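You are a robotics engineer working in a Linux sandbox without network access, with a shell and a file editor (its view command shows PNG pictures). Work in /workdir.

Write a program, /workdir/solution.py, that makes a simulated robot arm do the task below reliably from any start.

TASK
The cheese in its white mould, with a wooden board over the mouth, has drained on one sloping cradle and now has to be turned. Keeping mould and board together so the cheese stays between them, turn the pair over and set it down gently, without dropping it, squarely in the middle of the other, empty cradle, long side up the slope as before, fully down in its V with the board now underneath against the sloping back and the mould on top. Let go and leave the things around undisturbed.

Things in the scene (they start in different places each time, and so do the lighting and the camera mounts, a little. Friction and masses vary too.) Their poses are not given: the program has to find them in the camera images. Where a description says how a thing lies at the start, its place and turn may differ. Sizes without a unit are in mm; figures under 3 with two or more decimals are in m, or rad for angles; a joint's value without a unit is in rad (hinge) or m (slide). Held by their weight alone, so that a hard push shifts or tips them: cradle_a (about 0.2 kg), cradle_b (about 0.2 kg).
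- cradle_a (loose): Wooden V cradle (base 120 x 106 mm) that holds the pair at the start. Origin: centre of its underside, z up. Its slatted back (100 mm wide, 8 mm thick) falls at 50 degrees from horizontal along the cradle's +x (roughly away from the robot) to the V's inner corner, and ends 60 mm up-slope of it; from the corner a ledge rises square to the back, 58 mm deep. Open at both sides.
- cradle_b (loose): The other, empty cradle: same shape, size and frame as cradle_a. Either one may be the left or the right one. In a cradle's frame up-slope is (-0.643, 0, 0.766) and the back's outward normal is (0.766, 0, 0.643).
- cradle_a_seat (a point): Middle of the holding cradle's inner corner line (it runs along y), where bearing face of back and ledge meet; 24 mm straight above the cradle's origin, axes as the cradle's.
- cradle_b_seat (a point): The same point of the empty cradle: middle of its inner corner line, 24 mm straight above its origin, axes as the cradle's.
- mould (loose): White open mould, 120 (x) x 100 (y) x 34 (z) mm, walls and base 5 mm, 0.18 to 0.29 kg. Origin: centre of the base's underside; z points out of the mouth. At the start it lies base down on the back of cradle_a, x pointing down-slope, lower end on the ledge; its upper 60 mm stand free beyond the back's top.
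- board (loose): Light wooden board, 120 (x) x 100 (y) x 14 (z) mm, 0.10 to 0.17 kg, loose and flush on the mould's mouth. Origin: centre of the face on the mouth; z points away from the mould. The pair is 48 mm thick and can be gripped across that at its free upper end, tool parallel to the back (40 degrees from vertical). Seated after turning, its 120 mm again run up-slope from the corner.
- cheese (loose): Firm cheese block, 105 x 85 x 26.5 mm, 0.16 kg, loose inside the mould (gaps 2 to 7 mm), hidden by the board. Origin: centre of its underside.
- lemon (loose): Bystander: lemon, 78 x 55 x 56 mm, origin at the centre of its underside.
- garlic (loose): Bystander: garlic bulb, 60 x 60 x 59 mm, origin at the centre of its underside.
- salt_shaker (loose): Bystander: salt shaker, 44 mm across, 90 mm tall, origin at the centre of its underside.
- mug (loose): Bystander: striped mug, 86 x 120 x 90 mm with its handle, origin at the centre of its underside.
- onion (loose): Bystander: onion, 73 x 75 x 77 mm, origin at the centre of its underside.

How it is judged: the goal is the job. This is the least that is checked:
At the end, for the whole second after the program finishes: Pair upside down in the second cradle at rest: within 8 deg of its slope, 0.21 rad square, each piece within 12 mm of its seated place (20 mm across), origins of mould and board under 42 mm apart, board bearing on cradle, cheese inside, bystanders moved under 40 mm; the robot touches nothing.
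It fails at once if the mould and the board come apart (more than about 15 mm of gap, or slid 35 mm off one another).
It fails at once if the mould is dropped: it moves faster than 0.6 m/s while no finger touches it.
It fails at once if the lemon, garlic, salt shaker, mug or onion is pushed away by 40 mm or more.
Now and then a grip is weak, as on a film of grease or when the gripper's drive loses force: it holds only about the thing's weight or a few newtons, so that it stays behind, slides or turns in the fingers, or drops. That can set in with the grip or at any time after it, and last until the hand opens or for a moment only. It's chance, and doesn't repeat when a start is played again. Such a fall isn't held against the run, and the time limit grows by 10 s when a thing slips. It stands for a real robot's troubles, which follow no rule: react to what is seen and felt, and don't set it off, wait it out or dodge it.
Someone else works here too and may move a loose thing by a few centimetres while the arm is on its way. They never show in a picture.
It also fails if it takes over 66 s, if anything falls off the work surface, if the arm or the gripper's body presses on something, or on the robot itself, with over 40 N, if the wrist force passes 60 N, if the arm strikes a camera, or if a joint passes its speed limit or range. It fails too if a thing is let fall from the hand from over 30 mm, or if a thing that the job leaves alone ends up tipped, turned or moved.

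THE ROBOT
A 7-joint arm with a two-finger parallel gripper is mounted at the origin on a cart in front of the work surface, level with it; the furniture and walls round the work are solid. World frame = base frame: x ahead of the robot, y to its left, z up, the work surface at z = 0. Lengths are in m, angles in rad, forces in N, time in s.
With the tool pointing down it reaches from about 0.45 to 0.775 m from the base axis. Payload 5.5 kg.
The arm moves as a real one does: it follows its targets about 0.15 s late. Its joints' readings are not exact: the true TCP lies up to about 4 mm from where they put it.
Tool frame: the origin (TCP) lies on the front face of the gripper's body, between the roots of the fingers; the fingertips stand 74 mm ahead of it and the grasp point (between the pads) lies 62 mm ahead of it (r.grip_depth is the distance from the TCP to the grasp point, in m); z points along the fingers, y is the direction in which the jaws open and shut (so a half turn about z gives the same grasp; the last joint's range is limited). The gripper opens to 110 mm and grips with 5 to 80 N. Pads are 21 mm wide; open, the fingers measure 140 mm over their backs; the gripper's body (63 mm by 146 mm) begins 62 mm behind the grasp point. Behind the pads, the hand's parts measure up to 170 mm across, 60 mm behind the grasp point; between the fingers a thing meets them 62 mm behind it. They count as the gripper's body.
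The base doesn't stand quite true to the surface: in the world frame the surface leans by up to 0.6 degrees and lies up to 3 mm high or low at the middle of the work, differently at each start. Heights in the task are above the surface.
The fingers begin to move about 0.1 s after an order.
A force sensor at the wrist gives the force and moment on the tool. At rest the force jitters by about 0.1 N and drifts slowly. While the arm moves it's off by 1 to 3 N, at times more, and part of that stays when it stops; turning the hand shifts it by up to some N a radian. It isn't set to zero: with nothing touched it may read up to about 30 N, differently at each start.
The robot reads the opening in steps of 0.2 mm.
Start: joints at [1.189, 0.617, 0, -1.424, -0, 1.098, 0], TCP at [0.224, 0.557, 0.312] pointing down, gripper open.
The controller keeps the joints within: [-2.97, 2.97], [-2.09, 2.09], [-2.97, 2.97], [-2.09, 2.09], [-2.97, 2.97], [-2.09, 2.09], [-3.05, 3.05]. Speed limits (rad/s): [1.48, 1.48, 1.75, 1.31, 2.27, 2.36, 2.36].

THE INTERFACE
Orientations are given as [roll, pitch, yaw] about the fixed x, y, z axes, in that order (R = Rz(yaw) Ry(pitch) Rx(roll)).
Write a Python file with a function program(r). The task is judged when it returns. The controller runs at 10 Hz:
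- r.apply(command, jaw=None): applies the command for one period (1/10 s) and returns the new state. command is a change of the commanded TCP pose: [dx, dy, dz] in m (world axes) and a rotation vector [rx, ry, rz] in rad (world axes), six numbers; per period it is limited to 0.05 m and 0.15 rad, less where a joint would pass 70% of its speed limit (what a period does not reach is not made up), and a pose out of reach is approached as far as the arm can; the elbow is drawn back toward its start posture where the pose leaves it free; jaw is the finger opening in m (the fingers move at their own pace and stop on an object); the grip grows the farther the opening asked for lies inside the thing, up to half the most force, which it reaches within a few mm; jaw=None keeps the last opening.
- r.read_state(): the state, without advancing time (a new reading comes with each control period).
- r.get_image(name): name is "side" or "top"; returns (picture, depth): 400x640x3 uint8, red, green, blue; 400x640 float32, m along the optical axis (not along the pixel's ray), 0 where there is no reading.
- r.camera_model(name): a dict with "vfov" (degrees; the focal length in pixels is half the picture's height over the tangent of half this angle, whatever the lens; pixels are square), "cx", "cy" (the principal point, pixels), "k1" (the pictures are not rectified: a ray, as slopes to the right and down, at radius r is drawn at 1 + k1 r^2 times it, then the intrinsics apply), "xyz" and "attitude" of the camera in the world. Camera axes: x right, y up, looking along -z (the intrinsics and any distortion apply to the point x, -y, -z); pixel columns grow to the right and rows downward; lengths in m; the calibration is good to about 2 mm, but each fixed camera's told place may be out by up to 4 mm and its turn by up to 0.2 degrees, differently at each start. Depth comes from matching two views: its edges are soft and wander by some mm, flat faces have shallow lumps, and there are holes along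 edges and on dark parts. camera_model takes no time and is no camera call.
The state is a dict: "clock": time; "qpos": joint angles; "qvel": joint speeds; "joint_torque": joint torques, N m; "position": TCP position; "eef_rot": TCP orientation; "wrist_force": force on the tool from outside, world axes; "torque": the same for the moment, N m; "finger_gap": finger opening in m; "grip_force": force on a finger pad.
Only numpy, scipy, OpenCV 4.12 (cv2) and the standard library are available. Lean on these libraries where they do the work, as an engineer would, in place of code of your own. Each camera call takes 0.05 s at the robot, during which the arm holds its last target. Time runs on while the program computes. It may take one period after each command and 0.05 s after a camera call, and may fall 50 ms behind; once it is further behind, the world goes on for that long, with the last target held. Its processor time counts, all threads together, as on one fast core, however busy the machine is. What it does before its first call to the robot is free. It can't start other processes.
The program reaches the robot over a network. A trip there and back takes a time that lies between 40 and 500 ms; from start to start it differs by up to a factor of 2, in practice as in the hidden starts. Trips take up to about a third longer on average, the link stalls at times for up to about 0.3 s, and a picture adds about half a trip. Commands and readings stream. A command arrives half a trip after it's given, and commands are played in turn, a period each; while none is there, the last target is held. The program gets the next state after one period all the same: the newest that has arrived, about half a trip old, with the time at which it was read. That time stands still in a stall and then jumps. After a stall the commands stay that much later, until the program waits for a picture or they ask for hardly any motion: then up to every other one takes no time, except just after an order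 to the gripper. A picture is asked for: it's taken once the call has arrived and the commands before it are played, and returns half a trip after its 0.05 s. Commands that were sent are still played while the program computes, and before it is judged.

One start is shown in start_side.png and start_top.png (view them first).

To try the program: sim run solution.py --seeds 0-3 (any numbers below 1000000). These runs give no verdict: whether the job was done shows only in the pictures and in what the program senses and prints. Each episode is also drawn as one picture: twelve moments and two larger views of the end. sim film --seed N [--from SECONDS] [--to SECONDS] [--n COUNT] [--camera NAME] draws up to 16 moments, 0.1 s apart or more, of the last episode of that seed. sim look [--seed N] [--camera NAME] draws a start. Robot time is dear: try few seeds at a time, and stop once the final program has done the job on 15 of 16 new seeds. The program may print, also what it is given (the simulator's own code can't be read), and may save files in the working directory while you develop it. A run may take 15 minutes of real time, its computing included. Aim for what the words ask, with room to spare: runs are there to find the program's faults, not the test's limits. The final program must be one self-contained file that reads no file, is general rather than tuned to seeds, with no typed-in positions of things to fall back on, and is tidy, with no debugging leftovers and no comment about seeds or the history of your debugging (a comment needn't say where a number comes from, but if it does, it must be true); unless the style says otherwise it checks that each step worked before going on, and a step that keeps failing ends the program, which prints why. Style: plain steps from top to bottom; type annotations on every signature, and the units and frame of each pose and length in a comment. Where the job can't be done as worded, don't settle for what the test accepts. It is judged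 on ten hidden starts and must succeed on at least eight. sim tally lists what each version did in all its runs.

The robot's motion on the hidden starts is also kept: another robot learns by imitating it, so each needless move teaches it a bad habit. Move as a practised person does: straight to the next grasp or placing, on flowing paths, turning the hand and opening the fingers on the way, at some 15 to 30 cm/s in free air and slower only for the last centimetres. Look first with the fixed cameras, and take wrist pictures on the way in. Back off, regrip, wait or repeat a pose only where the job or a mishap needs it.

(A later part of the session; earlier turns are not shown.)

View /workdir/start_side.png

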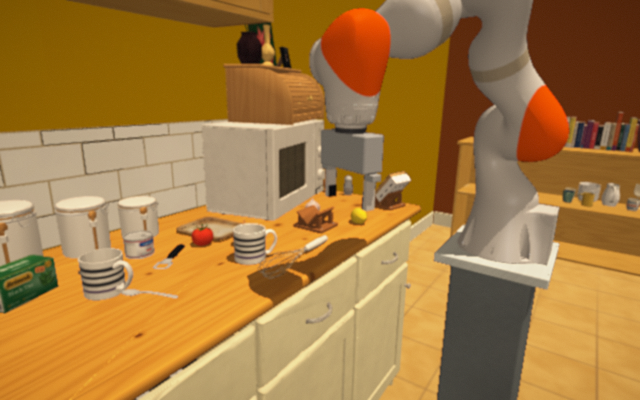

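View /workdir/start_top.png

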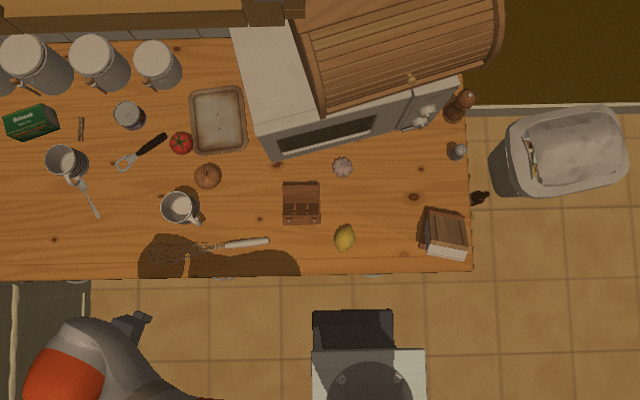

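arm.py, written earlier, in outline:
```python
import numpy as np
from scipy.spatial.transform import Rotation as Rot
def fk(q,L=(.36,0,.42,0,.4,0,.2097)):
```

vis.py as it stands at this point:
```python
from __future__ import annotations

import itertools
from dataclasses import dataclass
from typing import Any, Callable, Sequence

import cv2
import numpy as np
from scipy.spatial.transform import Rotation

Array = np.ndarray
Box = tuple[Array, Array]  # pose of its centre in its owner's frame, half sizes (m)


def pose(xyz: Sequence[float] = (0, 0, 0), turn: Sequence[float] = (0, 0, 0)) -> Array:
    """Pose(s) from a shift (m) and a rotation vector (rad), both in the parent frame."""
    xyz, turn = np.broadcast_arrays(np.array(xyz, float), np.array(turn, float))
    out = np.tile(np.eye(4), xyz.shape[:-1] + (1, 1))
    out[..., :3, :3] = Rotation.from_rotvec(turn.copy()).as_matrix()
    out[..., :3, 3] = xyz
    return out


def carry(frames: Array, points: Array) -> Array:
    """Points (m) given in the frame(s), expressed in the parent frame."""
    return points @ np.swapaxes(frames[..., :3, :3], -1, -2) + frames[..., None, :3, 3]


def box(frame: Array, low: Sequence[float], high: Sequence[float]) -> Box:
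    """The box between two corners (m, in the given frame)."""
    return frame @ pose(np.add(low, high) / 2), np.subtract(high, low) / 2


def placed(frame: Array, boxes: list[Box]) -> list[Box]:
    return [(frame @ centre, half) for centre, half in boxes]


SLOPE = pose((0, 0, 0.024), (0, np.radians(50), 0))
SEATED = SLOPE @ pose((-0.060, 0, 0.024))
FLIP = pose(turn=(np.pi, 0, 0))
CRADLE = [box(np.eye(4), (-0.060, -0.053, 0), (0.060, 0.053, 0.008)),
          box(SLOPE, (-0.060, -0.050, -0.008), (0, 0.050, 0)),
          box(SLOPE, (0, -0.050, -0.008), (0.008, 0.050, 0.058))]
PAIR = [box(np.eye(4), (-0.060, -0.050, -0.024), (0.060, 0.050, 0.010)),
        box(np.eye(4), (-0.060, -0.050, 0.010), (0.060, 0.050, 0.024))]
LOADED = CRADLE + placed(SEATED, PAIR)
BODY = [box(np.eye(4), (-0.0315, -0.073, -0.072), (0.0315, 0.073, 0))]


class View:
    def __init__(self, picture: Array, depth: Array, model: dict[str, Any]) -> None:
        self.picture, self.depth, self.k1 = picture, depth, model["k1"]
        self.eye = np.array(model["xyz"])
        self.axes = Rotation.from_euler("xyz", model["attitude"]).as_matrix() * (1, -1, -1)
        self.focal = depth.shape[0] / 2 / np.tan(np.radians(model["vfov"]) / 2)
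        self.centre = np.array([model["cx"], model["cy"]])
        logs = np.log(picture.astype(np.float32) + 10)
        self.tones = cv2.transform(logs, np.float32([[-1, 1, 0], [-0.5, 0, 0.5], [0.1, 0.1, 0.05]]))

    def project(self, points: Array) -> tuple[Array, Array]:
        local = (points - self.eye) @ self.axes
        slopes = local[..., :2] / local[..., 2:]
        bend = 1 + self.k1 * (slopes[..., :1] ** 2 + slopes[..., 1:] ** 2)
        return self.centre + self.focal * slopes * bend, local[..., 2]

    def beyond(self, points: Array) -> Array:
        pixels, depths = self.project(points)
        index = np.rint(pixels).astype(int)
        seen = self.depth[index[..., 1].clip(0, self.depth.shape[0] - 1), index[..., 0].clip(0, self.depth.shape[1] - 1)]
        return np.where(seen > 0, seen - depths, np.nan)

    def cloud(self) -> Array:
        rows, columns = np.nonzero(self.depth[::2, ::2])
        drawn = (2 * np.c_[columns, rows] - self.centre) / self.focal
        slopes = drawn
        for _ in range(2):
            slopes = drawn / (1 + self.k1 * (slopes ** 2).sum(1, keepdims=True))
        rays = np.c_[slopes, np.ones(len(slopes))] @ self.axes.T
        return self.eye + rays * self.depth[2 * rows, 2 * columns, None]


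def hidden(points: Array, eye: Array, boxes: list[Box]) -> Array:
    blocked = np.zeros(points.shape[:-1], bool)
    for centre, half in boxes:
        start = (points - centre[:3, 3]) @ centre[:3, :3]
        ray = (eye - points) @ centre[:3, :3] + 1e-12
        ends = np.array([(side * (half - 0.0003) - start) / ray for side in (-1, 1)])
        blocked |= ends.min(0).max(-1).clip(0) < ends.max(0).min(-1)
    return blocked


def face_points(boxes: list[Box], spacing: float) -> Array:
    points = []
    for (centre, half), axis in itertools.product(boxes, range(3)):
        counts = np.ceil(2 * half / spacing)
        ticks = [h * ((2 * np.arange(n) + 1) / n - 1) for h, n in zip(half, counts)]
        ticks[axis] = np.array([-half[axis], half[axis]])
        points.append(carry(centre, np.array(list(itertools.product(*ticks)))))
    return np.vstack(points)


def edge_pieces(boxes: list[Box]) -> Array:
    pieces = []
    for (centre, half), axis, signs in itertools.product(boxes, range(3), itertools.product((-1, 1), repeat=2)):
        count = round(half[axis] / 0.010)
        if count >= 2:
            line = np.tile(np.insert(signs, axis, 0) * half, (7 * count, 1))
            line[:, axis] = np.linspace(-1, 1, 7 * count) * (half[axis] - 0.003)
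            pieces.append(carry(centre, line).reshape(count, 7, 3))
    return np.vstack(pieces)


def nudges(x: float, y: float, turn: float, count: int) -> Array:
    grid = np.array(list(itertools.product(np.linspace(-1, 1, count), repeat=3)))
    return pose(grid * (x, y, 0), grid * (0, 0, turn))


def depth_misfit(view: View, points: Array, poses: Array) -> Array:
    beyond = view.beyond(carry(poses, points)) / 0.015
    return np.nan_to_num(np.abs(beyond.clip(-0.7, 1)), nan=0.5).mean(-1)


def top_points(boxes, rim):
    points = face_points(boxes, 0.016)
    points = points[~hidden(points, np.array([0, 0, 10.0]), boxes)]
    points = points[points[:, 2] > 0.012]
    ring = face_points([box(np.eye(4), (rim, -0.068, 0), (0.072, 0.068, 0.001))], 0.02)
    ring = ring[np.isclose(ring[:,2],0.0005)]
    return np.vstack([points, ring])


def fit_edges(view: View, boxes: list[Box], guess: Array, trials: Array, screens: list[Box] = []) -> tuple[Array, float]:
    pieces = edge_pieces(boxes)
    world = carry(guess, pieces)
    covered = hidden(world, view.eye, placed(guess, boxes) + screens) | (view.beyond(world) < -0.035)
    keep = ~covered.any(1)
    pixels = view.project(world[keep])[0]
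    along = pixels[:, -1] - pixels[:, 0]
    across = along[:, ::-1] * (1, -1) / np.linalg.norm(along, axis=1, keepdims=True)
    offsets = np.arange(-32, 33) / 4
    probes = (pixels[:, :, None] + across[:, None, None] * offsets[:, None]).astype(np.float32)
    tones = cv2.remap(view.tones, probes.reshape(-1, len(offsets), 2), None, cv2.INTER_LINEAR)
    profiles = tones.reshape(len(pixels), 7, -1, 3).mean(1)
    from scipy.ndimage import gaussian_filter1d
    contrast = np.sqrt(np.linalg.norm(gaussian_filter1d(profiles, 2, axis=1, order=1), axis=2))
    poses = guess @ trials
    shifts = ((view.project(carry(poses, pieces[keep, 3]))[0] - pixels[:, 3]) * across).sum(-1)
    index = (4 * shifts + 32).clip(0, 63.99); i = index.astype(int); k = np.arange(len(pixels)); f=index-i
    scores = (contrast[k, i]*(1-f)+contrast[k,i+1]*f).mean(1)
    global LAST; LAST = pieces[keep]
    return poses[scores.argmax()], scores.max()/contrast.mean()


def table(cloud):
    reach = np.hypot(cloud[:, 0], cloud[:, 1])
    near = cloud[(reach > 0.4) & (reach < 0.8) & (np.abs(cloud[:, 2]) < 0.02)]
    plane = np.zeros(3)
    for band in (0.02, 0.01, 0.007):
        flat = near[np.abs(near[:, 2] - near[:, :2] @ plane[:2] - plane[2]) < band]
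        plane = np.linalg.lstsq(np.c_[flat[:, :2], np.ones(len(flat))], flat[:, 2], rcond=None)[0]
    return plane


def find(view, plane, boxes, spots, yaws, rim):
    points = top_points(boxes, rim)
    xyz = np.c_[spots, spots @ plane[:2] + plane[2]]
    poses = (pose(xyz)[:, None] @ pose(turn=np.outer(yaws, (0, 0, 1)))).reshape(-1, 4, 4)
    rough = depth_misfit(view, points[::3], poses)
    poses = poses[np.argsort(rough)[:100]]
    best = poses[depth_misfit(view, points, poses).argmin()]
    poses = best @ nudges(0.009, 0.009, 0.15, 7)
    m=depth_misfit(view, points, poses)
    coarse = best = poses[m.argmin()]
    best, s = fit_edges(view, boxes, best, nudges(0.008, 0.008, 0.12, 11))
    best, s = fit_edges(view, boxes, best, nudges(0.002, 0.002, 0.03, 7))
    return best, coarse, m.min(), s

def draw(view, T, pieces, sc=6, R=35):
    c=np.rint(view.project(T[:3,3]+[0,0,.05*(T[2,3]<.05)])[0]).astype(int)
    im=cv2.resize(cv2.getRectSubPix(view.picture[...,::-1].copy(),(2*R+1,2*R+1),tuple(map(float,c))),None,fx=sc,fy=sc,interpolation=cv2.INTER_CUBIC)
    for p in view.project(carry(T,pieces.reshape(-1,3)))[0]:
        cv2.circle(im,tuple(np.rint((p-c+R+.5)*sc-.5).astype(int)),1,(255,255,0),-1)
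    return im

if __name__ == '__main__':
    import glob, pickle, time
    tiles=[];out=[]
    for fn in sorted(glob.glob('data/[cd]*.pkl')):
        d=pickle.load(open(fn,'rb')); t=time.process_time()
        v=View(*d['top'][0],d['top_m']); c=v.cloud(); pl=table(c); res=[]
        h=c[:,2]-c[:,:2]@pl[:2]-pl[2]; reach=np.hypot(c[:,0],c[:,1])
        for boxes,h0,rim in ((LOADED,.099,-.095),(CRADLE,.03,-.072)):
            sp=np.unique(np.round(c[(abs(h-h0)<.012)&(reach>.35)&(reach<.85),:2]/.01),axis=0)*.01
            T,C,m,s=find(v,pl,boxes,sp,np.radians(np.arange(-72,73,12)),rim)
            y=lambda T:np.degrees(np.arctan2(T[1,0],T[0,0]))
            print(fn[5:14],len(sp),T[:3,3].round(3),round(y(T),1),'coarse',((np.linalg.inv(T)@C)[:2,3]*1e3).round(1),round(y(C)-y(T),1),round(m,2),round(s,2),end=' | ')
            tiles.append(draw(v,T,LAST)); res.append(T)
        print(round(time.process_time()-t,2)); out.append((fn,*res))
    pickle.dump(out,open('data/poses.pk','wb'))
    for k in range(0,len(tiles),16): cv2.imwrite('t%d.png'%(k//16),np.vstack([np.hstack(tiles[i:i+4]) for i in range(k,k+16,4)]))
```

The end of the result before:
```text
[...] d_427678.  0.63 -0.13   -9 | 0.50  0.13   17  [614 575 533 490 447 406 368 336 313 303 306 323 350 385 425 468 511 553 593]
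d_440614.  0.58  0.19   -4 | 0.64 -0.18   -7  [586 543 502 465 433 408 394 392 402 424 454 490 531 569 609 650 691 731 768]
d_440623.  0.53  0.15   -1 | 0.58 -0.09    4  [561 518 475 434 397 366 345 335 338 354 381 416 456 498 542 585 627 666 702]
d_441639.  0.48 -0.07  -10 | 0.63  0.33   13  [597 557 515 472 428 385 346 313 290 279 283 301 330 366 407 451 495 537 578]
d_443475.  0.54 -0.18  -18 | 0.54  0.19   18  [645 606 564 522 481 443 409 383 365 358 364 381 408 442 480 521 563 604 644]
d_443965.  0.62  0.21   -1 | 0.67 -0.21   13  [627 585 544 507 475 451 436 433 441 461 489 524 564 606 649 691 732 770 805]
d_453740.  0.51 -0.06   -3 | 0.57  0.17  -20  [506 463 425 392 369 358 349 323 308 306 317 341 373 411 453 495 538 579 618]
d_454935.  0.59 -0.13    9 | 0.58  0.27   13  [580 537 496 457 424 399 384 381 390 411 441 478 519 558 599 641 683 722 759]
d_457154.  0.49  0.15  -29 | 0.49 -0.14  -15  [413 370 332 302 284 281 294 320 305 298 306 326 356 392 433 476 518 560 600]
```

```bash
cd /workdir; cat > hb.py <<'E'
from vis import *
import vis,pickle
log,im=pickle.load(open('data/kin.pkl','rb')); m=pickle.load(open('data/c4_422131.pkl','rb'))['top_m']
t=[]
for i,(a,b) in zip((32,-1),im):
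    T=np.eye(4);T[:3,3]=log[i][0];T[:3,:3]=log[i][1]; v=View(a,b,m)
    for L in (.066,.069,.072,.075,.078,.081):
        B=[box(np.eye(4), (-0.0315, -0.073, -L), (0.0315, 0.073, 0))]
        F,s=fit_edges(v,B,T,np.linalg.inv(T)@nudges(.012,.012,0,25)@T); print(L,(F-T)[:3,3].round(4),round(s,2))
        if L==.072: t.append(draw(v,F,vis.LAST,7,60))
cv2.imwrite('a.png',np.hstack(t))
E
python3 hb.py
```

View /workdir/a.png

```text
0.066 [-0.001  0.006  0.   ] 1.83
0.069 [-0.001  0.007  0.   ] 1.79
0.072 [-0.002  0.006  0.   ] 1.8
0.075 [-0.002  0.006  0.   ] 1.69
0.078 [-0.002  0.006  0.   ] 1.64
0.081 [-0.002  0.006  0.   ] 1.59
0.066 [ 0.002 -0.003 -0.   ] 1.8
0.069 [ 0.003 -0.003  0.   ] 1.83
0.072 [ 0.003 -0.003  0.   ] 1.82
0.075 [ 0.003 -0.002  0.   ] 1.67
0.078 [ 0.003 -0.003  0.   ] 1.63
0.081 [ 0.003 -0.003  0.   ] 1.71
```

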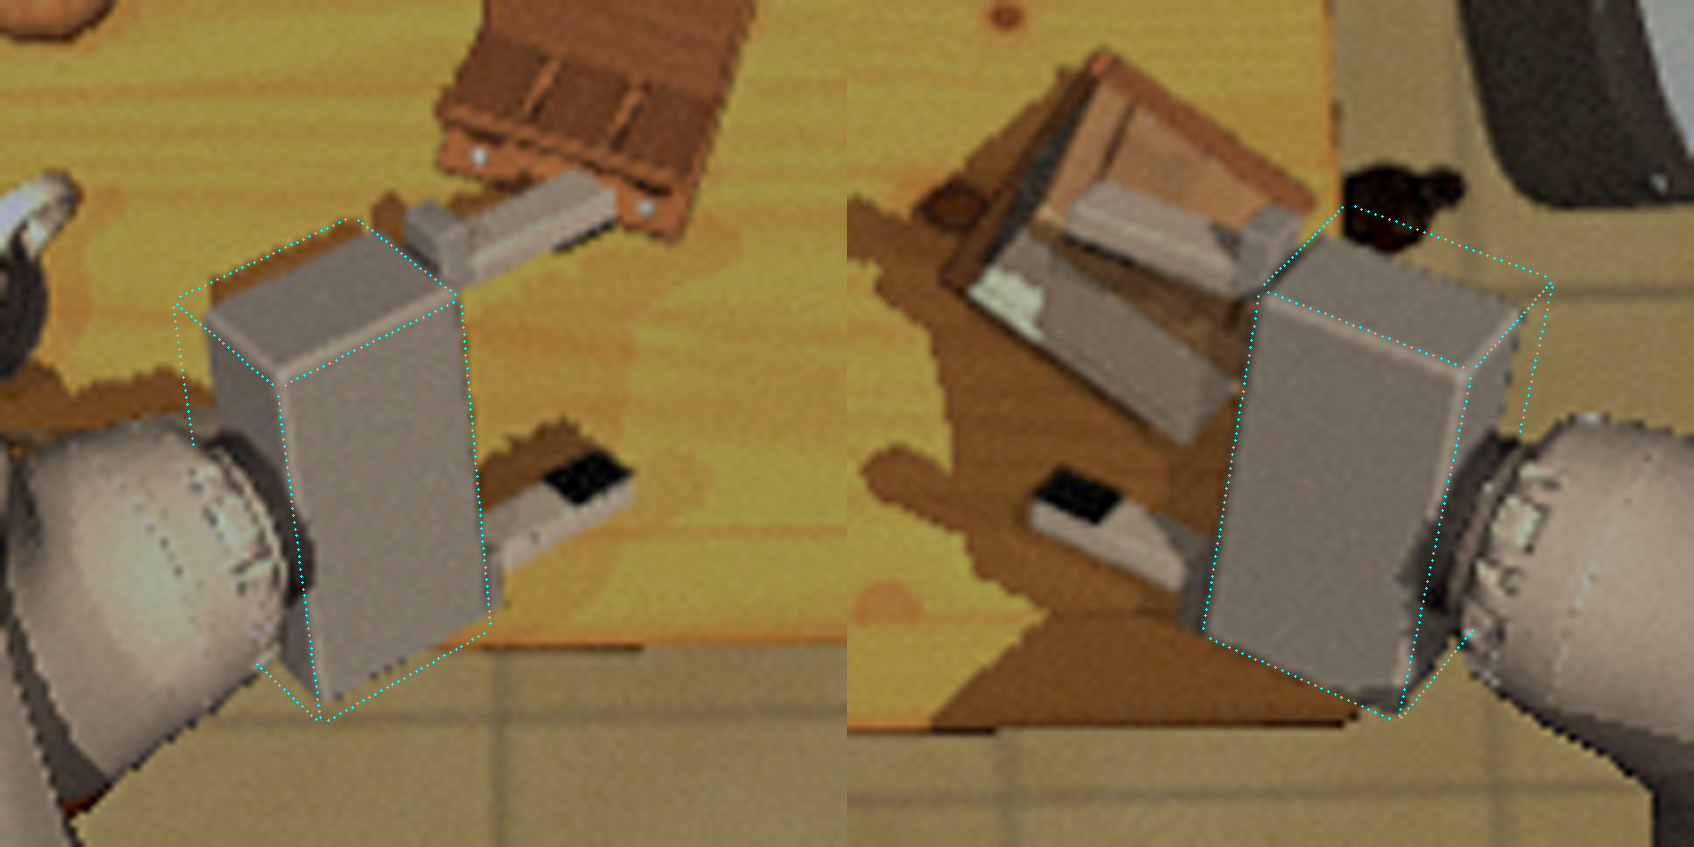

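```bash
cd /workdir; cat > hb.py <<'E'
from vis import *
import vis,pickle
log,im=pickle.load(open('data/kin.pkl','rb')); m=pickle.load(open('data/c4_422131.pkl','rb'))['top_m']
t=[];res=[]
V=[View(a,b,m) for a,b in im]; Ts=[]
for i in (32,-1):
    T=np.eye(4);T[:3,3]=log[i][0];T[:3,:3]=log[i][1];Ts.append(T)
N=nudges(.008,.008,0,17)[::17]
for W,H,L in itertools.product((.046,.05,.054),(.142,.146,.15),(.068,.072,.076)):
    B=[box(np.eye(4), (-W/2, -H/2, -L), (W/2, H/2, 0))]
    o=[fit_edges(v,B,T,np.linalg.inv(T)@N@T) for v,T in zip(V,Ts)]
    res.append((round(o[0][1]+o[1][1],2),W,H,L,[(F-T)[:3,3].round(4) for (F,s),T in zip(o,Ts)]))
for r in sorted(res,key=lambda r:-r[0])[:5]:print(r)
B=[box(np.eye(4), (-.025, -.073, -.072), (.025, .073, 0))]
for v,T in zip(V,Ts):
    F,s=fit_edges(v,B,T,np.linalg.inv(T)@N@T); t.append(draw(v,F,vis.LAST,7,60))
cv2.imwrite('a.png',np.hstack(t))
E
python3 hb.py
```

View /workdir/a.png

```text
(np.float64(4.56), 0.046, 0.146, 0.072, [array([-0.001,  0.002,  0.   ]), array([-0.001,  0.002, -0.   ])])
(np.float64(4.55), 0.05, 0.142, 0.072, [array([-0.002,  0.002,  0.   ]), array([-0.002,  0.001, -0.   ])])
(np.float64(4.5), 0.046, 0.142, 0.072, [array([-0.002,  0.002,  0.   ]), array([ 0.   ,  0.001, -0.   ])])
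(np.float64(4.42), 0.05, 0.142, 0.068, [array([-0.003,  0.004,  0.   ]), array([-0.002, -0.   , -0.   ])])
(np.float64(4.3), 0.046, 0.146, 0.068, [array([-0.002,  0.003,  0.   ]), array([-0.002, -0.   , -0.   ])])
```

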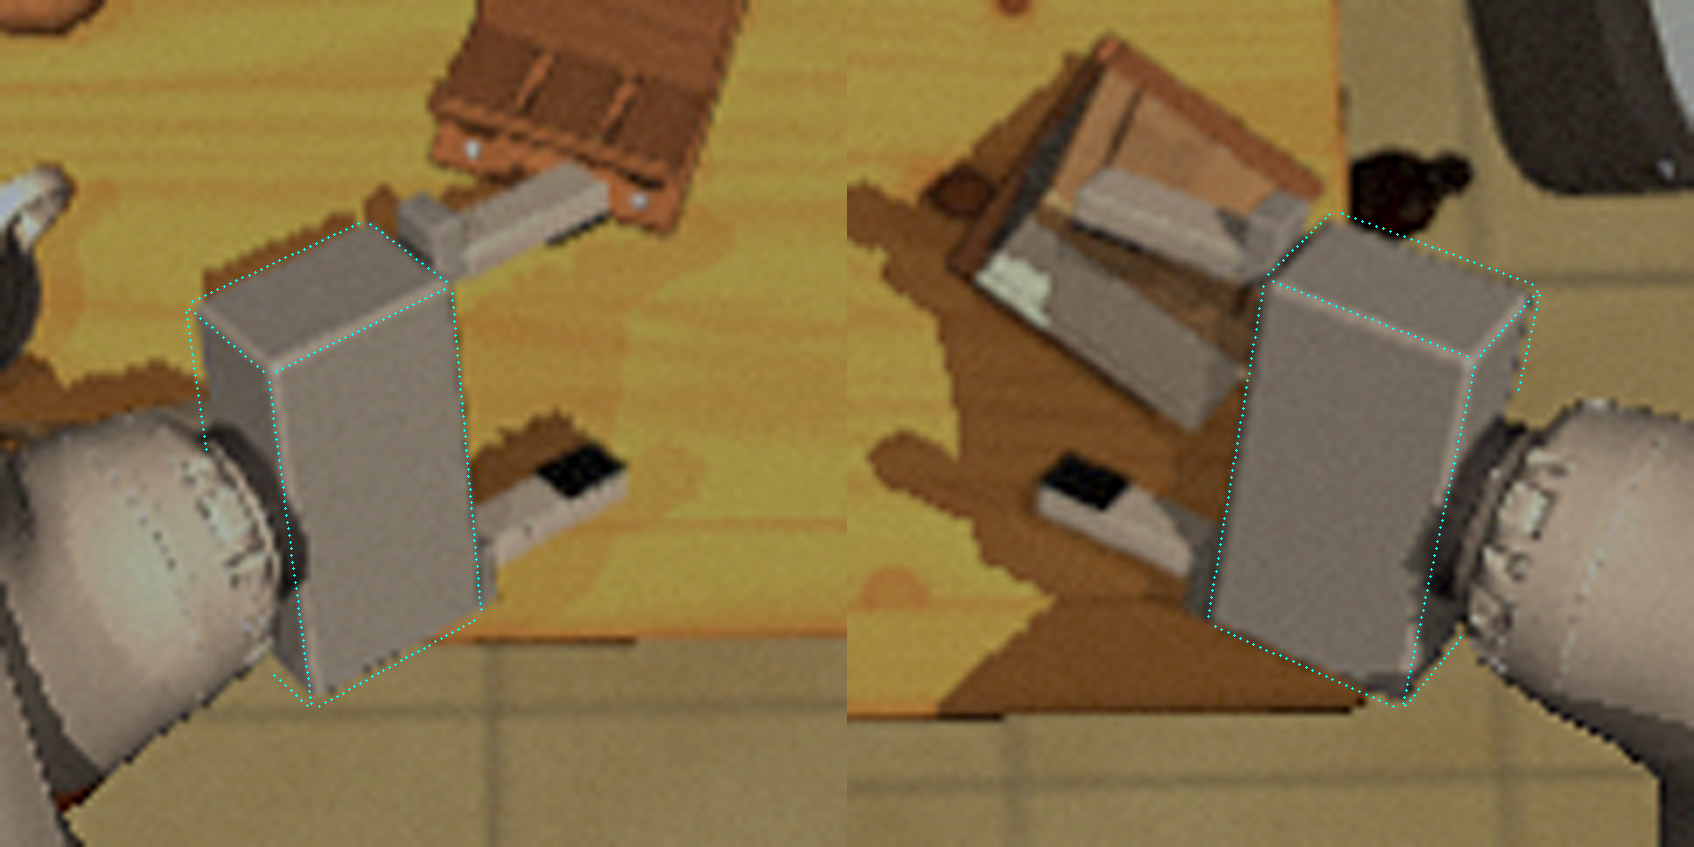

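```bash
cd /workdir; cat > solution.py <<'E'
"""Turn the cheese: lift mould and board out of one cradle, turn them over, seat them in the other.

The hand pinches the pair across its thickness at the free upper end. The tool lies parallel to the
cradle's back but is slanted sideways in that plane: straight down the slope, the wrist would have to
come nearer to the shoulder than the elbow can fold. The turn is half a roll about the pair's long axis.

Lengths are in m, angles in rad, forces in N, times in s. A pose is a 4x4 matrix. The frames are:
  world   the robot's base: x ahead, y left, z up
  cradle  centre of its underside: x towards the ledge, z up
  pair    centre of mould and board together: x down the slope, z from mould to board
  hand    the tool's axes (z along the fingers, y across the jaws) at the grasp point
"""
import itertools
from typing import Any, Callable, Sequence

import cv2
import numpy as np
from scipy.ndimage import convolve1d, gaussian_filter1d
from scipy.spatial.transform import Rotation, Slerp

Array = np.ndarray
Box = tuple[Array, Array]  # pose of its centre in its owner's frame, and half sizes (m)


class Failure(Exception):
    """A step cannot be done; the message says why."""


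# ---------------------------------------------------------------- geometry

def pose(xyz: Sequence[float] | Array = (0, 0, 0), turn: Sequence[float] | Array = (0, 0, 0)) -> Array:
    """Pose(s) from a shift (m) and a rotation vector (rad), both in the parent frame."""
    xyz, turn = np.broadcast_arrays(np.array(xyz, float), np.array(turn, float))
    out = np.tile(np.eye(4), xyz.shape[:-1] + (1, 1))
    out[..., :3, :3] = Rotation.from_rotvec(turn.copy()).as_matrix()
    out[..., :3, 3] = xyz
    return out


def express(frames: Array, points: Array) -> Array:
    """Points (m) given in the frame(s), expressed in the parent frame."""
    return points @ np.swapaxes(frames[..., :3, :3], -1, -2) + frames[..., None, :3, 3]


def difference(first: Array, second: Array) -> tuple[float, float]:
    """Distance (m) and angle (rad) between two poses given in the same frame."""
    angle = Rotation.from_matrix(first[:3, :3].T @ second[:3, :3]).magnitude()
    return float(np.linalg.norm(first[:3, 3] - second[:3, 3])), float(angle)


def between(first: Array, second: Array, share: float) -> Array:
    """The pose that lies a share of the way from the first to the second, in their frame."""
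    turn = Rotation.from_matrix(first[:3, :3].T @ second[:3, :3]).as_rotvec()
    return pose(share * (second - first)[:3, 3]) @ first @ pose(turn=share * turn)


def box(low: Sequence[float], high: Sequence[float]) -> Box:
    """The box between two corners (m, in its owner's frame)."""
    return pose(np.add(low, high) / 2), np.subtract(high, low) / 2


def placed(frame: Array, boxes: list[Box]) -> list[Box]:
    """Boxes given in the frame, expressed in its parent frame."""
    return [(frame @ centre, half) for centre, half in boxes]


def distances(points: Array, boxes: list[Box]) -> Array:
    """Distance (m) from each point to the nearest box; both in the same frame."""
    outside = [np.abs((points - centre[:3, 3]) @ centre[:3, :3]) - half for centre, half in boxes]
    return np.linalg.norm(np.maximum(outside, 0), axis=-1).min(0)


# ---------------------------------------------------------------- the things and the robot

SLOPE = pose((0, 0, 0.024), (0, np.radians(50), 0))  # cradle frame: the V's corner, x down the back, z off it
SEATED = SLOPE @ pose((-0.060, 0, 0.024))            # cradle frame: the seated pair, board on top
FLIP = pose(turn=(np.pi, 0, 0))                      # pair frame: turned over about its long axis
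THICKNESS = 0.048                                    # m, mould and board together

# Shapes (m): the cradle and the loaded cradle in the cradle frame, mould and board in the pair frame.
CRADLE = [box((-0.060, -0.053, 0), (0.060, 0.053, 0.008)),
          *placed(SLOPE, [box((-0.060, -0.050, -0.008), (0, 0.050, 0)),
                          box((0, -0.050, -0.008), (0.008, 0.050, 0.058))])]
PAIR = [box((-0.060, -0.050, -0.024), (0.060, 0.050, 0.010)),
        box((-0.060, -0.050, 0.010), (0.060, 0.050, 0.024))]
LOADED = CRADLE + placed(SEATED, PAIR)

# Shapes (m, hand frame): the gripper's body as the camera shows it, and the room that hand and wrist need.
BODY = [box((-0.0235, -0.072, -0.133), (0.0235, 0.072, -0.062))]
FINGERS = [box((-0.012, 0.024, -0.062), (0.012, 0.058, 0.012)), box((-0.012, -0.058, -0.062), (0.012, -0.024, 0.012))]
HAND = [*FINGERS, box((-0.032, -0.075, -0.134), (0.032, 0.075, -0.055)),
        box((-0.050, -0.050, -0.200), (0.050, 0.050, -0.134)), box((-0.070, -0.070, -0.340), (0.070, 0.070, -0.200))]

SHOULDER = np.array([0, 0, 0.36])  # m, world
WRIST = np.array([0, 0, -0.271])   # m, hand frame
FOLDED = 0.412                     # m from shoulder to wrist with the elbow at its limit

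PERIOD = 0.1                       # s
OPEN, SHUT = 0.086, 0.030          # m, finger openings asked for
FAST, CAREFUL, CREEP = 0.28, 0.10, 0.010  # m/s of the grasp point: free air, beside things, feeling for the seat
SPIN, WRIST_SPEED = 1.0, 0.33      # rad/s of the hand and m/s of the wrist that the joints can follow
BUMP = 12.0                        # N of sudden change in the wrist force that means a collision
TRIES = 3


# ---------------------------------------------------------------- seeing

class View:
    """One picture from the top camera, with its depth scaled so that the work surface lies at z = 0."""

    def __init__(self, picture: Array, depth: Array, model: dict[str, Any]) -> None:
        self.picture, self.depth, self.k1 = picture, depth, model["k1"]
        self.eye = np.array(model["xyz"])  # m, world
        self.axes = Rotation.from_euler("xyz", model["attitude"]).as_matrix() * (1, -1, -1)  # right, down, ahead
        self.focal = depth.shape[0] / 2 / np.tan(np.radians(model["vfov"]) / 2)  # pixels
        self.centre = np.array([model["cx"], model["cy"]])  # pixels
        # Two hue channels and a faint brightness channel, so that shadows make weaker edges than things do.
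        mix = np.float32([[-1, 1, 0], [-0.5, 0, 0.5], [0.1, 0.1, 0.05]])
        self.tones = cv2.transform(np.log(picture.astype(np.float32) + 10), mix)
        heights = self.cloud()[:, 2]
        self.depth = depth * self.eye[2] / (self.eye[2] - np.median(heights[np.abs(heights) < 0.025]))

    def cloud(self) -> Array:
        """The points seen (m, world) in the sector in front of the robot where the arm can work."""
        rows, columns = 2 * np.array(np.nonzero(self.depth[::2, ::2]))
        drawn = (np.c_[columns, rows] - self.centre) / self.focal
        slopes = drawn / (1 + self.k1 * (drawn ** 2).sum(1, keepdims=True))
        points = self.eye + np.c_[slopes, np.ones(len(slopes))] @ self.axes.T * self.depth[rows, columns, None]
        reach = np.hypot(points[:, 0], points[:, 1])
        return points[(reach > 0.35) & (reach < 0.90) & (points[:, 0] > 0.5 * np.abs(points[:, 1]))]

    def project(self, points: Array) -> tuple[Array, Array]:
        """Pixels (column, row) and depths (m) of points (m, world)."""
        local = (points - self.eye) @ self.axes
        slopes = local[..., :2] / local[..., 2:]
        bend = 1 + self.k1 * (slopes[..., :1] ** 2 + slopes[..., 1:] ** 2)
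        return self.centre + self.focal * slopes * bend, local[..., 2]

    def read(self, image: Array, pixels: Array) -> Array:
        """The image's values at the nearest pixels."""
        index = np.rint(pixels).astype(int)
        return image[index[..., 1].clip(0, image.shape[0] - 1), index[..., 0].clip(0, image.shape[1] - 1)]

    def beyond(self, points: Array) -> Array:
        """How far (m) behind each point (m, world) the surface seen lies; NaN where there is no reading."""
        pixels, depths = self.project(points)
        seen = self.read(self.depth, pixels)
        return np.where(seen > 0, seen - depths, np.nan)


def hidden(points: Array, eye: Array, boxes: list[Box]) -> Array:
    """Whether a box stands between each point and the eye (m, all in the same frame)."""
    blocked = np.zeros(points.shape[:-1], bool)
    for centre, half in boxes:
        start = (points - centre[:3, 3]) @ centre[:3, :3]
        ray = (eye - points) @ centre[:3, :3] + 1e-12
        ends = np.array([(side * (half - 0.0003) - start) / ray for side in (-1, 1)])
        blocked |= ends.min(0).max(-1).clip(0) < ends.max(0).min(-1)
    return blocked


def face_points(boxes: list[Box]) -> Array:
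    """Points about 16 mm apart on the boxes' faces (m, in their owner's frame)."""
    points = []
    for (centre, half), axis in itertools.product(boxes, range(3)):
        ticks = [size * ((2 * np.arange(n) + 1) / n - 1) for size, n in zip(half, np.ceil(half / 0.008))]
        ticks[axis] = np.array([-half[axis], half[axis]])
        points.append(express(centre, np.array(list(itertools.product(*ticks)))))
    return np.vstack(points)


def edge_pieces(boxes: list[Box]) -> Array:
    """The boxes' longer edges in pieces of about 20 mm, 7 points each (m, in their owner's frame)."""
    pieces = []
    for (centre, half), axis, signs in itertools.product(boxes, range(3), itertools.product((-1, 1), repeat=2)):
        count = round(half[axis] / 0.010)
        if count >= 2:
            line = np.tile(np.insert(signs, axis, 0) * half, (7 * count, 1))
            line[:, axis] = np.linspace(-1, 1, 7 * count) * (half[axis] - 0.003)
            pieces.append(express(centre, line).reshape(count, 7, 3))
    return np.vstack(pieces)


def nudges(shift: float, turn: float, count: int) -> Array:
    """A grid of poses: shifted in x and y by up to shift (m) and turned about z by up to turn (rad)."""
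    ticks = np.linspace(-1, 1, count)
    grid = np.array(list(itertools.product(ticks, ticks, ticks if turn else [0])))
    return pose(grid * (shift, shift, 0), grid * (0, 0, turn))


def fit_depth(view: View, points: Array, poses: Array) -> tuple[Array, float]:
    """Of the poses (world), the one that lays the points (m, own frame) on the surface seen, and its misfit (0..1)."""
    for stride in (4, 1):
        beyond = view.beyond(express(poses, points[::stride])) / 0.015
        misfits = np.nan_to_num(np.abs(beyond.clip(-0.7, 1)), nan=0.5).mean(-1)  # being covered counts less
        poses = poses[np.argsort(misfits)[:120]]
    return poses[0], float(misfits.min())


def fit_edges(view: View, boxes: list[Box], poses: Array, screens: list[Box]) -> tuple[Array, float]:
    """Of a grid of poses (world), the one that lays the boxes' edges on the picture's, and how well it stands out.

    Screens are boxes (world) that may stand in the way. A pose no better than its neighbours scores 1.
    """
    guess, pieces = poses[len(poses) // 2], edge_pieces(boxes)
    points = express(guess, pieces)
    covered = hidden(points, view.eye, placed(guess, boxes) + screens) | (view.beyond(points) < -0.035)
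    pieces = pieces[~covered.any(1)]
    if len(pieces) < 8:
        return guess, 0.0
    pixels = view.project(express(guess, pieces))[0]
    along = pixels[:, -1] - pixels[:, 0]
    across = along[:, ::-1] * (1, -1) / np.linalg.norm(along, axis=1, keepdims=True)
    offsets = np.arange(-80, 81) / 8  # pixels, across the edge
    probes = (pixels[:, :, None] + across[:, None, None] * offsets[:, None]).astype(np.float32)
    tones = cv2.remap(view.tones, probes.reshape(-1, len(offsets), 2), None, cv2.INTER_LINEAR)
    profiles = tones.reshape(len(pieces), 7, -1, 3).mean(1)
    contrast = np.sqrt(np.linalg.norm(gaussian_filter1d(profiles, 4, axis=1, order=1), axis=2))
    shifts = ((view.project(express(poses, pieces[:, 3]))[0] - pixels[:, 3]) * across).sum(-1)
    scores = contrast[np.arange(len(pieces)), np.rint(8 * shifts + 80).astype(int).clip(0, 160)].mean(1)
    return poses[scores.argmax()], float(scores.max() / contrast.mean())


def locate(view: View, name: str, boxes: list[Box], points: Array, poses: Array, screens: list[Box]) -> Array:
    """A thing's pose (world): the best of the poses by depth, refined in its own x-y plane by its edges."""
    best, _ = fit_depth(view, points, poses)
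    best, misfit = fit_depth(view, points, best @ nudges(0.009, 0.15, 7))
    best, _ = fit_edges(view, boxes, best @ nudges(0.012, 0.15, 13), screens)
    best, sharpness = fit_edges(view, boxes, best @ nudges(0.003, 0.036, 9), screens)
    if misfit > 0.65 or sharpness < 1.25:
        raise Failure(f"cannot make out {name} (depth misfit {misfit:.2f}, edge sharpness {sharpness:.2f})")
    return best


def find_cradle(view: View, loaded: bool, last: Array | None, screens: list[Box]) -> Array:
    """The pose (world) of the loaded or the empty cradle: near its last pose (world), or else anywhere."""
    boxes = LOADED if loaded else CRADLE
    tops = face_points(boxes)
    tops = tops[~hidden(tops, np.array([0, 0, 10.0]), boxes) & (tops[:, 2] > 0.012)]
    ground = np.array(list(itertools.product(np.linspace(-0.1, 0.08, 10), np.linspace(-0.075, 0.075, 8), [0])))
    ground = ground[(np.abs(ground[:, 1]) > 0.07) | (ground[:, 0] > 0.07) | (ground[:, 0] < tops[:, 0].min() - 0.03)]
    if last is None:
        cloud = view.cloud()
        middle = 0.099 if loaded else 0.030  # m, height of the surface seen over the cradle's origin
        spots = np.unique(np.round(cloud[np.abs(cloud[:, 2] - middle) < 0.012] * (1, 1, 0), 2), axis=0)
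        yaws = pose(turn=np.outer(np.linspace(-1.2, 1.2, 13), (0, 0, 1)))
        poses = (pose(spots)[:, None] @ yaws).reshape(-1, 4, 4)
    else:
        poses = last @ nudges(0.066, 0.6, 13)
    name = "the cradle with the cheese" if loaded else "the empty cradle"
    return locate(view, name, boxes, np.vstack([tops, ground]), poses, screens)


def find_pair(view: View, expected: Array, screens: list[Box]) -> Array:
    """The pair's pose (world), which may have slid or turned in its own plane from the expected one (world)."""
    points = face_points(PAIR)
    points = points[~hidden(express(expected, points), view.eye, placed(expected, PAIR) + screens)]
    return locate(view, "the mould and board", PAIR, points, expected @ nudges(0.042, 0.9, 13), screens)


def find_obstacles(view: View, cradles: list[Array], hand: Array) -> Array:
    """Points (m, world) on all that stands on the work surface except the cradles and the hand (poses, world)."""
    cloud = view.cloud()
    points = np.unique(np.round(cloud[(cloud[:, 2] > 0.02) & (cloud[:, 2] < 0.35)] / 0.01), axis=0) * 0.01
    own = [part for cradle in cradles for part in placed(cradle, LOADED)]
    return points[(distances(points, own) > 0.02) & (distances(points, placed(hand, HAND)) > 0.08)]


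# ---------------------------------------------------------------- planning

def grip_pose(slant: float) -> Array:
    """The hand (pair frame) gripping the upper end, with the wrist swung by slant towards the pair's +y."""
    axes = np.eye(4)
    axes[:3, :3] = np.sign(slant) * np.array([[0, 0, 0], [-1, 0, 0], [0, -1, 0]]) + [[0, 0, 1], [0, 0, 0], [0, 0, 0]]
    return pose((-0.028, 0.008 * np.sin(slant), 0), (0, 0, -slant)) @ axes


def raised(cradle: Array, up_slope: float, off_back: float) -> Array:
    """The pair's pose (world), board on top, moved from its seat in the cradle (world) by two lengths (m)."""
    return cradle @ SEATED @ pose((-up_slope, 0, off_back))


def backed(hand: Array) -> Array:
    """The hand's pose (world) drawn back along the fingers until they are clear of the pair."""
    return hand @ pose((0, 0, -0.095))


def fold_margin(hands: Sequence[Array]) -> float:
    """How much nearer (m) to the shoulder the wrist could still come at the worst of the hand poses (world)."""
    wrists = express(np.array(hands), WRIST[None])
    return float(np.linalg.norm(wrists - SHOULDER, axis=-1).min() - FOLDED)


def clearance(hands: Sequence[Array], boxes: list[Box], obstacles: Array) -> float:
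    """The least distance (m) from the boxes (hand frame), at the hand poses (world), to the obstacles (m, world)."""
    least = 0.1
    for hand in hands:
        near = obstacles[np.linalg.norm(obstacles - express(hand, WRIST[None] / 2), axis=1) < 0.3]
        least = distances(near, placed(hand, boxes)).min(initial=least)
    return float(least)


def choose_grip(source: Array, target: Array, obstacles: Array) -> Array:
    """The grip (pair frame) that leaves the elbow and the hand the most room at both cradles (poses, world)."""
    def merit(slant: float) -> float:
        grip = grip_pose(slant)
        seated = [source @ SEATED @ grip, target @ SEATED @ FLIP @ grip]
        seated += [backed(hand) for hand in seated]
        lifted = [raised(source, 0.05, 0.015) @ grip, raised(target, 0.07, 0.012) @ FLIP @ grip]
        room = min(fold_margin(seated) - 0.02, fold_margin(lifted), clearance(seated, HAND, obstacles), 0.035)
        return room - 0.01 * abs(abs(slant) - np.radians(45))

    outward = np.sign(source[1, 3] - target[1, 3])
    return grip_pose(max(outward * np.radians(np.arange(30, 81, 5)), key=merit))


def glide(keys: Sequence[Array], speeds: Sequence[float]) -> Array:
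    """Hand poses (world), one a period, along the key poses (world) at the legs' speeds (m/s), corners rounded."""
    times = [0.0]
    for first, second, speed in zip(keys, keys[1:], speeds):
        distance, angle = difference(first, second)
        swing = np.linalg.norm((second - first)[:3, :3] @ WRIST + (second - first)[:3, 3])
        times.append(times[-1] + max(distance / speed, angle / SPIN, swing / WRIST_SPEED, 1e-3))
    ticks = np.pad(np.linspace(0, times[-1], int(times[-1] / PERIOD) + 2), 3, mode="edge")
    stack = np.array(keys)
    places = np.column_stack([np.interp(ticks, times, stack[:, axis, 3]) for axis in range(3)])
    axes = Slerp(times, Rotation.from_matrix(stack[:, :3, :3]))(ticks).as_matrix()
    window = np.array([1, 2, 3, 3, 3, 2, 1]) / 15
    places, axes = (convolve1d(values, window, axis=0, mode="nearest") for values in (places, axes))
    return pose(places, Rotation.from_matrix(axes).as_rotvec())[1:]


def way_in(hand: Array, stand_off: Array) -> Array:
    """A path of hand poses (world) round the base and over the things, down to the stand-off pose (world)."""
    above = pose((0, 0, 0.06)) @ stand_off
    keys = [between(hand, above, share) for share in (0.25, 0.5, 0.75)]
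    for key in keys:
        key[:2, 3] *= max(1, 0.5 / np.linalg.norm(key[:2, 3]))
        key[2, 3] = max(key[2, 3], 0.23)
    return glide([hand, *keys, above, stand_off], [FAST] * 5)


def way_over(hand: Array, grip: Array, source: Array, target: Array, obstacles: Array) -> Array:
    """A path of hand poses (world) that draws the pair out, turns it over and holds it above the target cradle."""
    out, hover = raised(source, 0.05, 0.015), raised(target, 0.07, 0.012)
    roll = -np.sign(grip[1, 2]) * np.pi  # the way round that takes the wrist over the top
    load = HAND + placed(np.linalg.inv(grip), PAIR)

    def keys(bow: float) -> list[Array]:
        arc = [pose((bow * rise, 0, 0.06 * rise)) @ between(out, hover, share) @ pose(turn=(roll * share, 0, 0))
               for share, rise in ((0.08, 0.55), (0.28, 0.9), (0.5, 1), (0.72, 0.85), (0.92, 0.35))]
        return [pair @ grip for pair in (out, *arc, hover @ FLIP)]

    def merit(bow: float) -> float:
        return min(fold_margin(keys(bow)[2:-2]), clearance(keys(bow)[2:-2], load, obstacles), 0.04) - 0.05 * abs(bow)

    bow = max((0, -0.03, -0.06, 0.03, 0.06), key=merit)  # m along world x, at the middle of the way
    return glide([hand, *keys(bow)], [CAREFUL] + [FAST] * 6)


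# ---------------------------------------------------------------- moving

class Arm:
    """The robot, commanded by poses of the hand (world)."""

    def __init__(self, r: Any) -> None:
        self.r, self.state, self.jaw = r, r.read_state(), OPEN
        self.tcp = pose((0, 0, -r.grip_depth))  # hand frame
        self.hand = self.measured()  # world, as last commanded
        self.forces = [self.state["wrist_force"]]  # N, world, one a period

    def measured(self) -> Array:
        """The hand's pose (world) in the newest reading."""
        turn = Rotation.from_euler("xyz", self.state["eef_rot"]).as_rotvec()
        return pose(self.state["position"], turn) @ np.linalg.inv(self.tcp)

    def step(self, hand: Array) -> None:
        """Command a hand pose (world) for one period."""
        shift = ((hand - self.hand) @ self.tcp)[:3, 3]
        turn = Rotation.from_matrix(hand[:3, :3] @ self.hand[:3, :3].T).as_rotvec()
        self.state, self.hand = self.r.apply(np.r_[shift, turn], jaw=self.jaw), hand
        self.forces.append(self.state["wrist_force"])

    def bumped(self) -> bool:
        """Whether the wrist force has just jumped."""
        return bool(np.linalg.norm(self.forces[-1] - self.forces[-6:][0]) > BUMP)

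    def holding(self) -> bool:
        """Whether the fingers press on something as thick as the pair."""
        return abs(self.state["finger_gap"] - THICKNESS) < 0.004 and self.state["grip_force"] > 20

    def follow(self, path: Sequence[Array], until: Callable[[], bool] = lambda: False) -> bool:
        """Step through hand poses (world); stop early, and say so, once the condition holds."""
        for hand in path:
            self.step(hand)
            if until():
                return True
        return False

    def wait(self, seconds: float, until: Callable[[], bool] = lambda: False) -> bool:
        """Hold still for at most so long; say whether the condition came true."""
        return self.follow([self.hand] * round(seconds / PERIOD), until)

    def look(self) -> View:
        """Take a picture; where it shows the gripper's body, shift the camera to agree with the arm."""
        picture, depth = self.r.get_image("top")
        self.state = self.r.read_state()
        view, hand = View(picture, depth, self.r.camera_model("top")), self.measured()
        seen, _ = fit_edges(view, BODY, nudges(0.012, 0, 13) @ hand, [])
        seen, sharpness = fit_edges(view, BODY, nudges(0.002, 0, 9) @ seen, [])
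        if sharpness > 1.4:
            view.eye -= (seen - hand)[:3, 3]
        return view


# ---------------------------------------------------------------- the job

def program(r: Any) -> None:
    arm = Arm(r)
    view = View(*r.get_image("top"), r.camera_model("top"))
    source, target = find_cradle(view, True, None, []), find_cradle(view, False, None, [])
    obstacles = find_obstacles(view, [source, target], arm.hand)
    grip = choose_grip(source, target, obstacles)
    arm.follow(way_in(arm.hand, backed(source @ SEATED @ grip)))
    view = arm.look()
    screens = placed(arm.hand, HAND)
    source, target = find_cradle(view, True, source, screens), find_cradle(view, False, target, screens)
    grasp = raised(source, 0, 0.002) @ grip
    arm.follow(glide([arm.hand, between(backed(grasp), grasp, 0.3), grasp], [0.15, 0.12]))
    arm.jaw = SHUT
    arm.wait(2, arm.holding)
    arm.follow(way_over(arm.hand, grip, source, target, obstacles))
    view = arm.look()
    hand = arm.measured()
    screens = placed(hand, FINGERS + BODY)
    pair = find_pair(view, hand @ np.linalg.inv(grip), screens)
    target = find_cradle(view, False, target, screens + placed(pair, PAIR))
    grip = np.linalg.inv(pair) @ hand
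    seat = target @ SEATED @ FLIP @ grip
    arm.follow(glide([arm.hand, pose((0, 0, 0.025)) @ seat, pose((0, 0, 0.007)) @ seat], [0.12, 0.06]))
    free = arm.forces[-1]
    arm.follow([pose((0, 0, z)) @ seat for z in np.arange(0.006, -0.0075, -0.001)], lambda: arm.forces[-1][2] - free[2] > 3)
    arm.wait(0.8)
    arm.jaw = OPEN
    arm.wait(1.0, lambda: arm.state["finger_gap"] > 0.06)
    arm.follow(glide([arm.hand, backed(arm.hand)], [0.18]))
    view = arm.look()
    screens = placed(arm.hand, HAND)
    find_cradle(view, True, target, screens)
    find_pair(view, target @ SEATED @ FLIP, screens)
E
cat > wrap.txt <<'E'

# ======== dev wrapper
import pickle as _pk, time as _tm, traceback as _tb
_program=program; _L={'steps':[],'imgs':[],'fits':[]}
_locate=locate; _fe=fit_edges; _fd=fit_depth; _last={}
def fit_edges(v,b,p,s):
    o=_fe(v,b,p,s); _last['e']=o[1]
    if b is BODY and len(p)==81: _L['fits'].append((len(_L['imgs'])-1,'body',b,o[0],v.eye.copy(),s)); _last['b']=o
    return o
def fit_depth(*a):
    o=_fd(*a); _last['d']=o[1]; return o
def locate(v,name,b,pts,poses,s):
    T=_locate(v,name,b,pts,poses,s); _L['fits'].append((len(_L['imgs'])-1,name,b,T,v.eye.copy(),s))
    print('t%.1f'%_R.r.read_state()['clock'],name[4:18],(T[:3,3]*1e3).round(1),'yaw %.1f'%np.degrees(np.arctan2(-T[0,1]*np.sign(T[1,1]),abs(T[1,1]))),'d%.2f e%.2f'%(_last['d'],_last['e']),'cam',((v.eye-_L['m']['xyz'])[:2]*1e3).round(1),'%.2f'%_last.get('b',(0,0))[1])
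    return T
class _W:
    def __init__(s,r): s.r=r; s.grip_depth=r.grip_depth
    def apply(s,c,jaw=None):
        o=s.r.apply(c,jaw=jaw); _L['steps'].append((np.array(c),jaw,o,len(_L['imgs']))); return o
    def read_state(s): return s.r.read_state()
    def camera_model(s,n): return s.r.camera_model(n)
    def get_image(s,n):
        o=s.r.get_image(n); _L['imgs'].append((o,s.r.read_state())); return o
def program(r):
    global _R
    _R=_W(r); _L['m']=r.camera_model('top'); k=int(abs(_L['m']['xyz'][0])*1e6); print('id',k)
    try: _program(_R)
    except Exception: _tb.print_exc(file=__import__('sys').stdout)
    finally: _pk.dump(_L,open('/workdir/data/r_%d.pkl'%k,'wb'))
E
cat > plan_test.py <<'E'
from solution import *
import glob,pickle,time
from arm import ik,Q0
np.set_printoptions(suppress=True,linewidth=200,precision=2)
class R:
    grip_depth=.0615
    def __init__(s,d): s.d=d
    def read_state(s): return s.d['s']
VL=np.array([1.48,1.48,1.75,1.31,2.27,2.36,2.36])
for fn in sorted(glob.glob('data/[cd]*.pkl')):
    d=pickle.load(open(fn,'rb')); t=time.process_time(); arm=Arm(R(d))
    v=View(*d['top'][0],d['top_m']); A,B=find_cradle(v,True,None,[]),find_cradle(v,False,None,[])
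    ob=find_obstacles(v,[A,B],arm.hand); g=choose_grip(A,B,ob)
    p1=way_in(arm.hand,backed(A@SEATED@g)); t=time.process_time()-t
    G=A@SEATED@g; p2=glide([p1[-1],G],[.1]); p3=way_over(G,g,A,B,ob); S=B@SEATED@FLIP@g; p4=glide([p3[-1],S],[.1]); p5=glide([S,backed(S)],[.15])
    q=Q0;Q=[q]
    for h in np.vstack([p1,p2,p3,p4,p5]):
        T=h@arm.tcp; q=ik(q,T[:3,3],T[:3,:3],np.ones(7),2,.02); Q.append(q)
    Q=np.array(Q); load=HAND+placed(np.linalg.inv(g),PAIR)
    own=np.vstack([express(A,face_points(LOADED)),express(B,face_points(CRADLE))]); cr=np.vstack([express(X,face_points(CRADLE)) for X in (A,B)])
    print(fn[5:14],'t%.2f'%t,len(ob),'slant %3.0f'%np.degrees(np.arcsin(-g[1,2])),'fold',[int(1e3*fold_margin(p)) for p in (p1,p2,p3,p4,p5)],'clr',[int(1e3*c) for c in (clearance(p1,HAND,ob),clearance(p2,HAND,ob),clearance(p3,load,ob),clearance(p5,HAND,ob),clearance(p1,HAND,own),clearance(p3[12:],load,cr))],len(p1),len(p3),'v',(abs(np.diff(Q,axis=0)).max(0)*10/VL).max().round(2),(abs(np.diff(Q,axis=0)).max(0)*10/VL).argmax(),'qmax',abs(Q).max(0)[1:],'q6min',Q[:,5].min().round(2))
E
export OMP_NUM_THREADS=1 OPENBLAS_NUM_THREADS=1; python3 plan_test.py
```

```text
c0_432336 t0.29 1970 slant -45 fold [35, 25, 7, 126, 156] clr [56, 0, 0, 39, 30, 18] 40 41 v 0.47 3 qmax [1.06 0.54 2.07 1.37 1.46 0.63] q6min 0.81
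c1_457779 t0.20 1918 slant -55 fold [55, 142, 117, 185, 218] clr [84, 5, 6, 38, 33, 18] 44 44 v 0.43 0 qmax [1.17 0.44 1.93 1.26 1.65 0.63] q6min 0.84
c2_444288 t0.22 1932 slant  45 fold [208, 226, 191, 220, 253] clr [61, 0, 0, 40, 34, 18] 25 39 v 0.44 0 qmax [1.14 0.48 1.49 1.15 1.52 0.15] q6min 1.1
c3_428330 t0.17 1979 slant  75 fold [209, 411, 11, 12, 65] clr [0, 0, 0, 37, 36, 18] 28 42 v 116.85 3 qmax [10.33 15.69 16.07 16.   23.33  8.15] q6min 1.1
c4_422131 t0.18 1995 slant -75 fold [30, 131, 103, 357, 389] clr [72, 5, 0, 15, 36, 18] 45 49 v 34.03 6 qmax [ 2.45  4.8   2.   11.95  4.48 16.27] q6min 0.76
c5_456214 t0.23 1967 slant  40 fold [147, 145, 18, 18, 39] clr [63, 0, 1, 40, 34, 18] 23 45 v 0.36 4 qmax [1.02 0.51 2.04 1.67 1.26 0.44] q6min 0.81
d_404091. t0.22 2002 slant -45 fold [50, 145, 69, 70, 105] clr [77, 20, 21, 38, 34, 18] 42 44 v 0.43 3 qmax [1.02 0.56 1.94 1.35 1.48 0.59] q6min 0.8
d_415520. t0.19 2094 slant -75 fold [88, 309, 215, 215, 258] clr [55, 14, 14, 31, 36, 18] 45 46 v 0.55 3 qmax [1.41 0.44 1.83 1.21 1.84 0.65] q6min 0.93
d_417882. t0.22 1976 slant -45 fold [18, 38, 17, 212, 242] clr [75, 4, 5, 46, 34, 18] 43 46 v 0.5 3 qmax [1.16 0.55 2.04 1.53 1.45 0.62] q6min 0.72
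d_418211. t0.22 1983 slant -45 fold [43, 143, 126, 236, 259] clr [62, 16, 17, 38, 34, 18] 41 42 v 0.44 3 qmax [1.18 0.47 1.96 1.47 1.54 0.58] q6min 0.79
d_418500. t0.17 1986 slant  55 fold [126, 94, 6, 6, 49] clr [46, 9, 10, 35, 33, 18] 22 45 v 0.39 0 qmax [1.03 0.5  2.07 1.55 1.51 0.53] q6min 1.07
d_421802. t0.21 2157 slant  80 fold [209, 449, -74, -74, -67] clr [2, 0, 0, 41, 37, 18] 28 51 v 504.08 0 qmax [ 18.84  49.63 131.86 101.25  73.8   82.03] q6min -73.8
d_422955. t0.21 1993 slant -50 fold [53, 199, 9, 9, 48] clr [74, 8, 8, 26, 34, 18] 42 46 v 0.43 0 qmax [1.07 0.58 2.06 1.38 1.46 0.6 ] q6min 0.7
d_424089. t0.24 1931 slant  65 fold [209, 370, 23, 24, 72] clr [35, 10, 10, 26, 34, 18] 25 43 v 16.58 3 qmax [2.5  0.52 2.02 1.47 2.98 0.92] q6min 1.1
d_425667. t0.20 2027 slant  40 fold [156, 152, 75, 76, 101] clr [65, 20, 21, 38, 34, 18] 22 45 v 0.37 0 qmax [1.02 0.48 1.87 1.51 1.26 0.34] q6min 0.85
d_427678. t0.22 1934 slant -60 fold [61, 192, 11, 11, 57] clr [76, 0, 0, 43, 33, 18] 42 47 v 0.43 0 qmax [1.11 0.51 2.06 1.35 1.59 0.62] q6min 0.86
d_440614. t0.20 1994 slant  45 fold [201, 188, 144, 144, 178] clr [69, 0, 0, 38, 34, 18] 23 44 v 0.39 0 qmax [1.09 0.49 1.65 1.37 1.34 0.21] q6min 1.02
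d_440623. t0.20 1995 slant  45 fold [119, 107, 89, 91, 126] clr [78, 15, 16, 100, 34, 18] 23 42 v 0.4 0 qmax [1.   0.51 1.83 1.34 1.4  0.38] q6min 0.87
d_441639. t0.16 1919 slant -60 fold [37, 35, 11, 271, 309] clr [47, 0, 0, 13, 24, 18] 41 47 v 0.47 3 qmax [1.35 0.47 2.06 1.45 1.57 0.6 ] q6min 0.8
d_443475. t0.18 1938 slant -45 fold [12, 39, 14, 14, 44] clr [77, 0, 0, 34, 34, 18] 41 48 v 0.5 3 qmax [1.03 0.7  2.06 1.66 1.37 0.61] q6min 0.54
d_443965. t0.19 1975 slant  45 fold [208, 214, 189, 280, 308] clr [61, 0, 1, 13, 34, 18] 23 42 v 0.43 0 qmax [1.24 0.48 1.49 1.01 1.62 0.3 ] q6min 1.02
d_453740. t0.18 2051 slant -55 fold [56, 70, 47, 244, 270] clr [69, 33, 21, 40, 29, 18] 40 41 v 0.45 3 qmax [1.27 0.45 1.95 1.38 1.69 0.55] q6min 0.84
d_454935. t0.20 1862 slant -45 fold [66, 170, 132, 132, 168] clr [82, 0, 0, 39, 34, 18] 41 44 v 0.41 0 qmax [1.07 0.5  1.89 1.21 1.55 0.56] q6min 0.87
d_457154. t0.17 1904 slant  70 fold [209, 296, 63, 63, 110] clr [24, 11, 11, 41, 35, 18] 24 44 v 0.4 0 qmax [1.48 0.45 1.91 1.32 2.12 0.51] q6min 1.1
```

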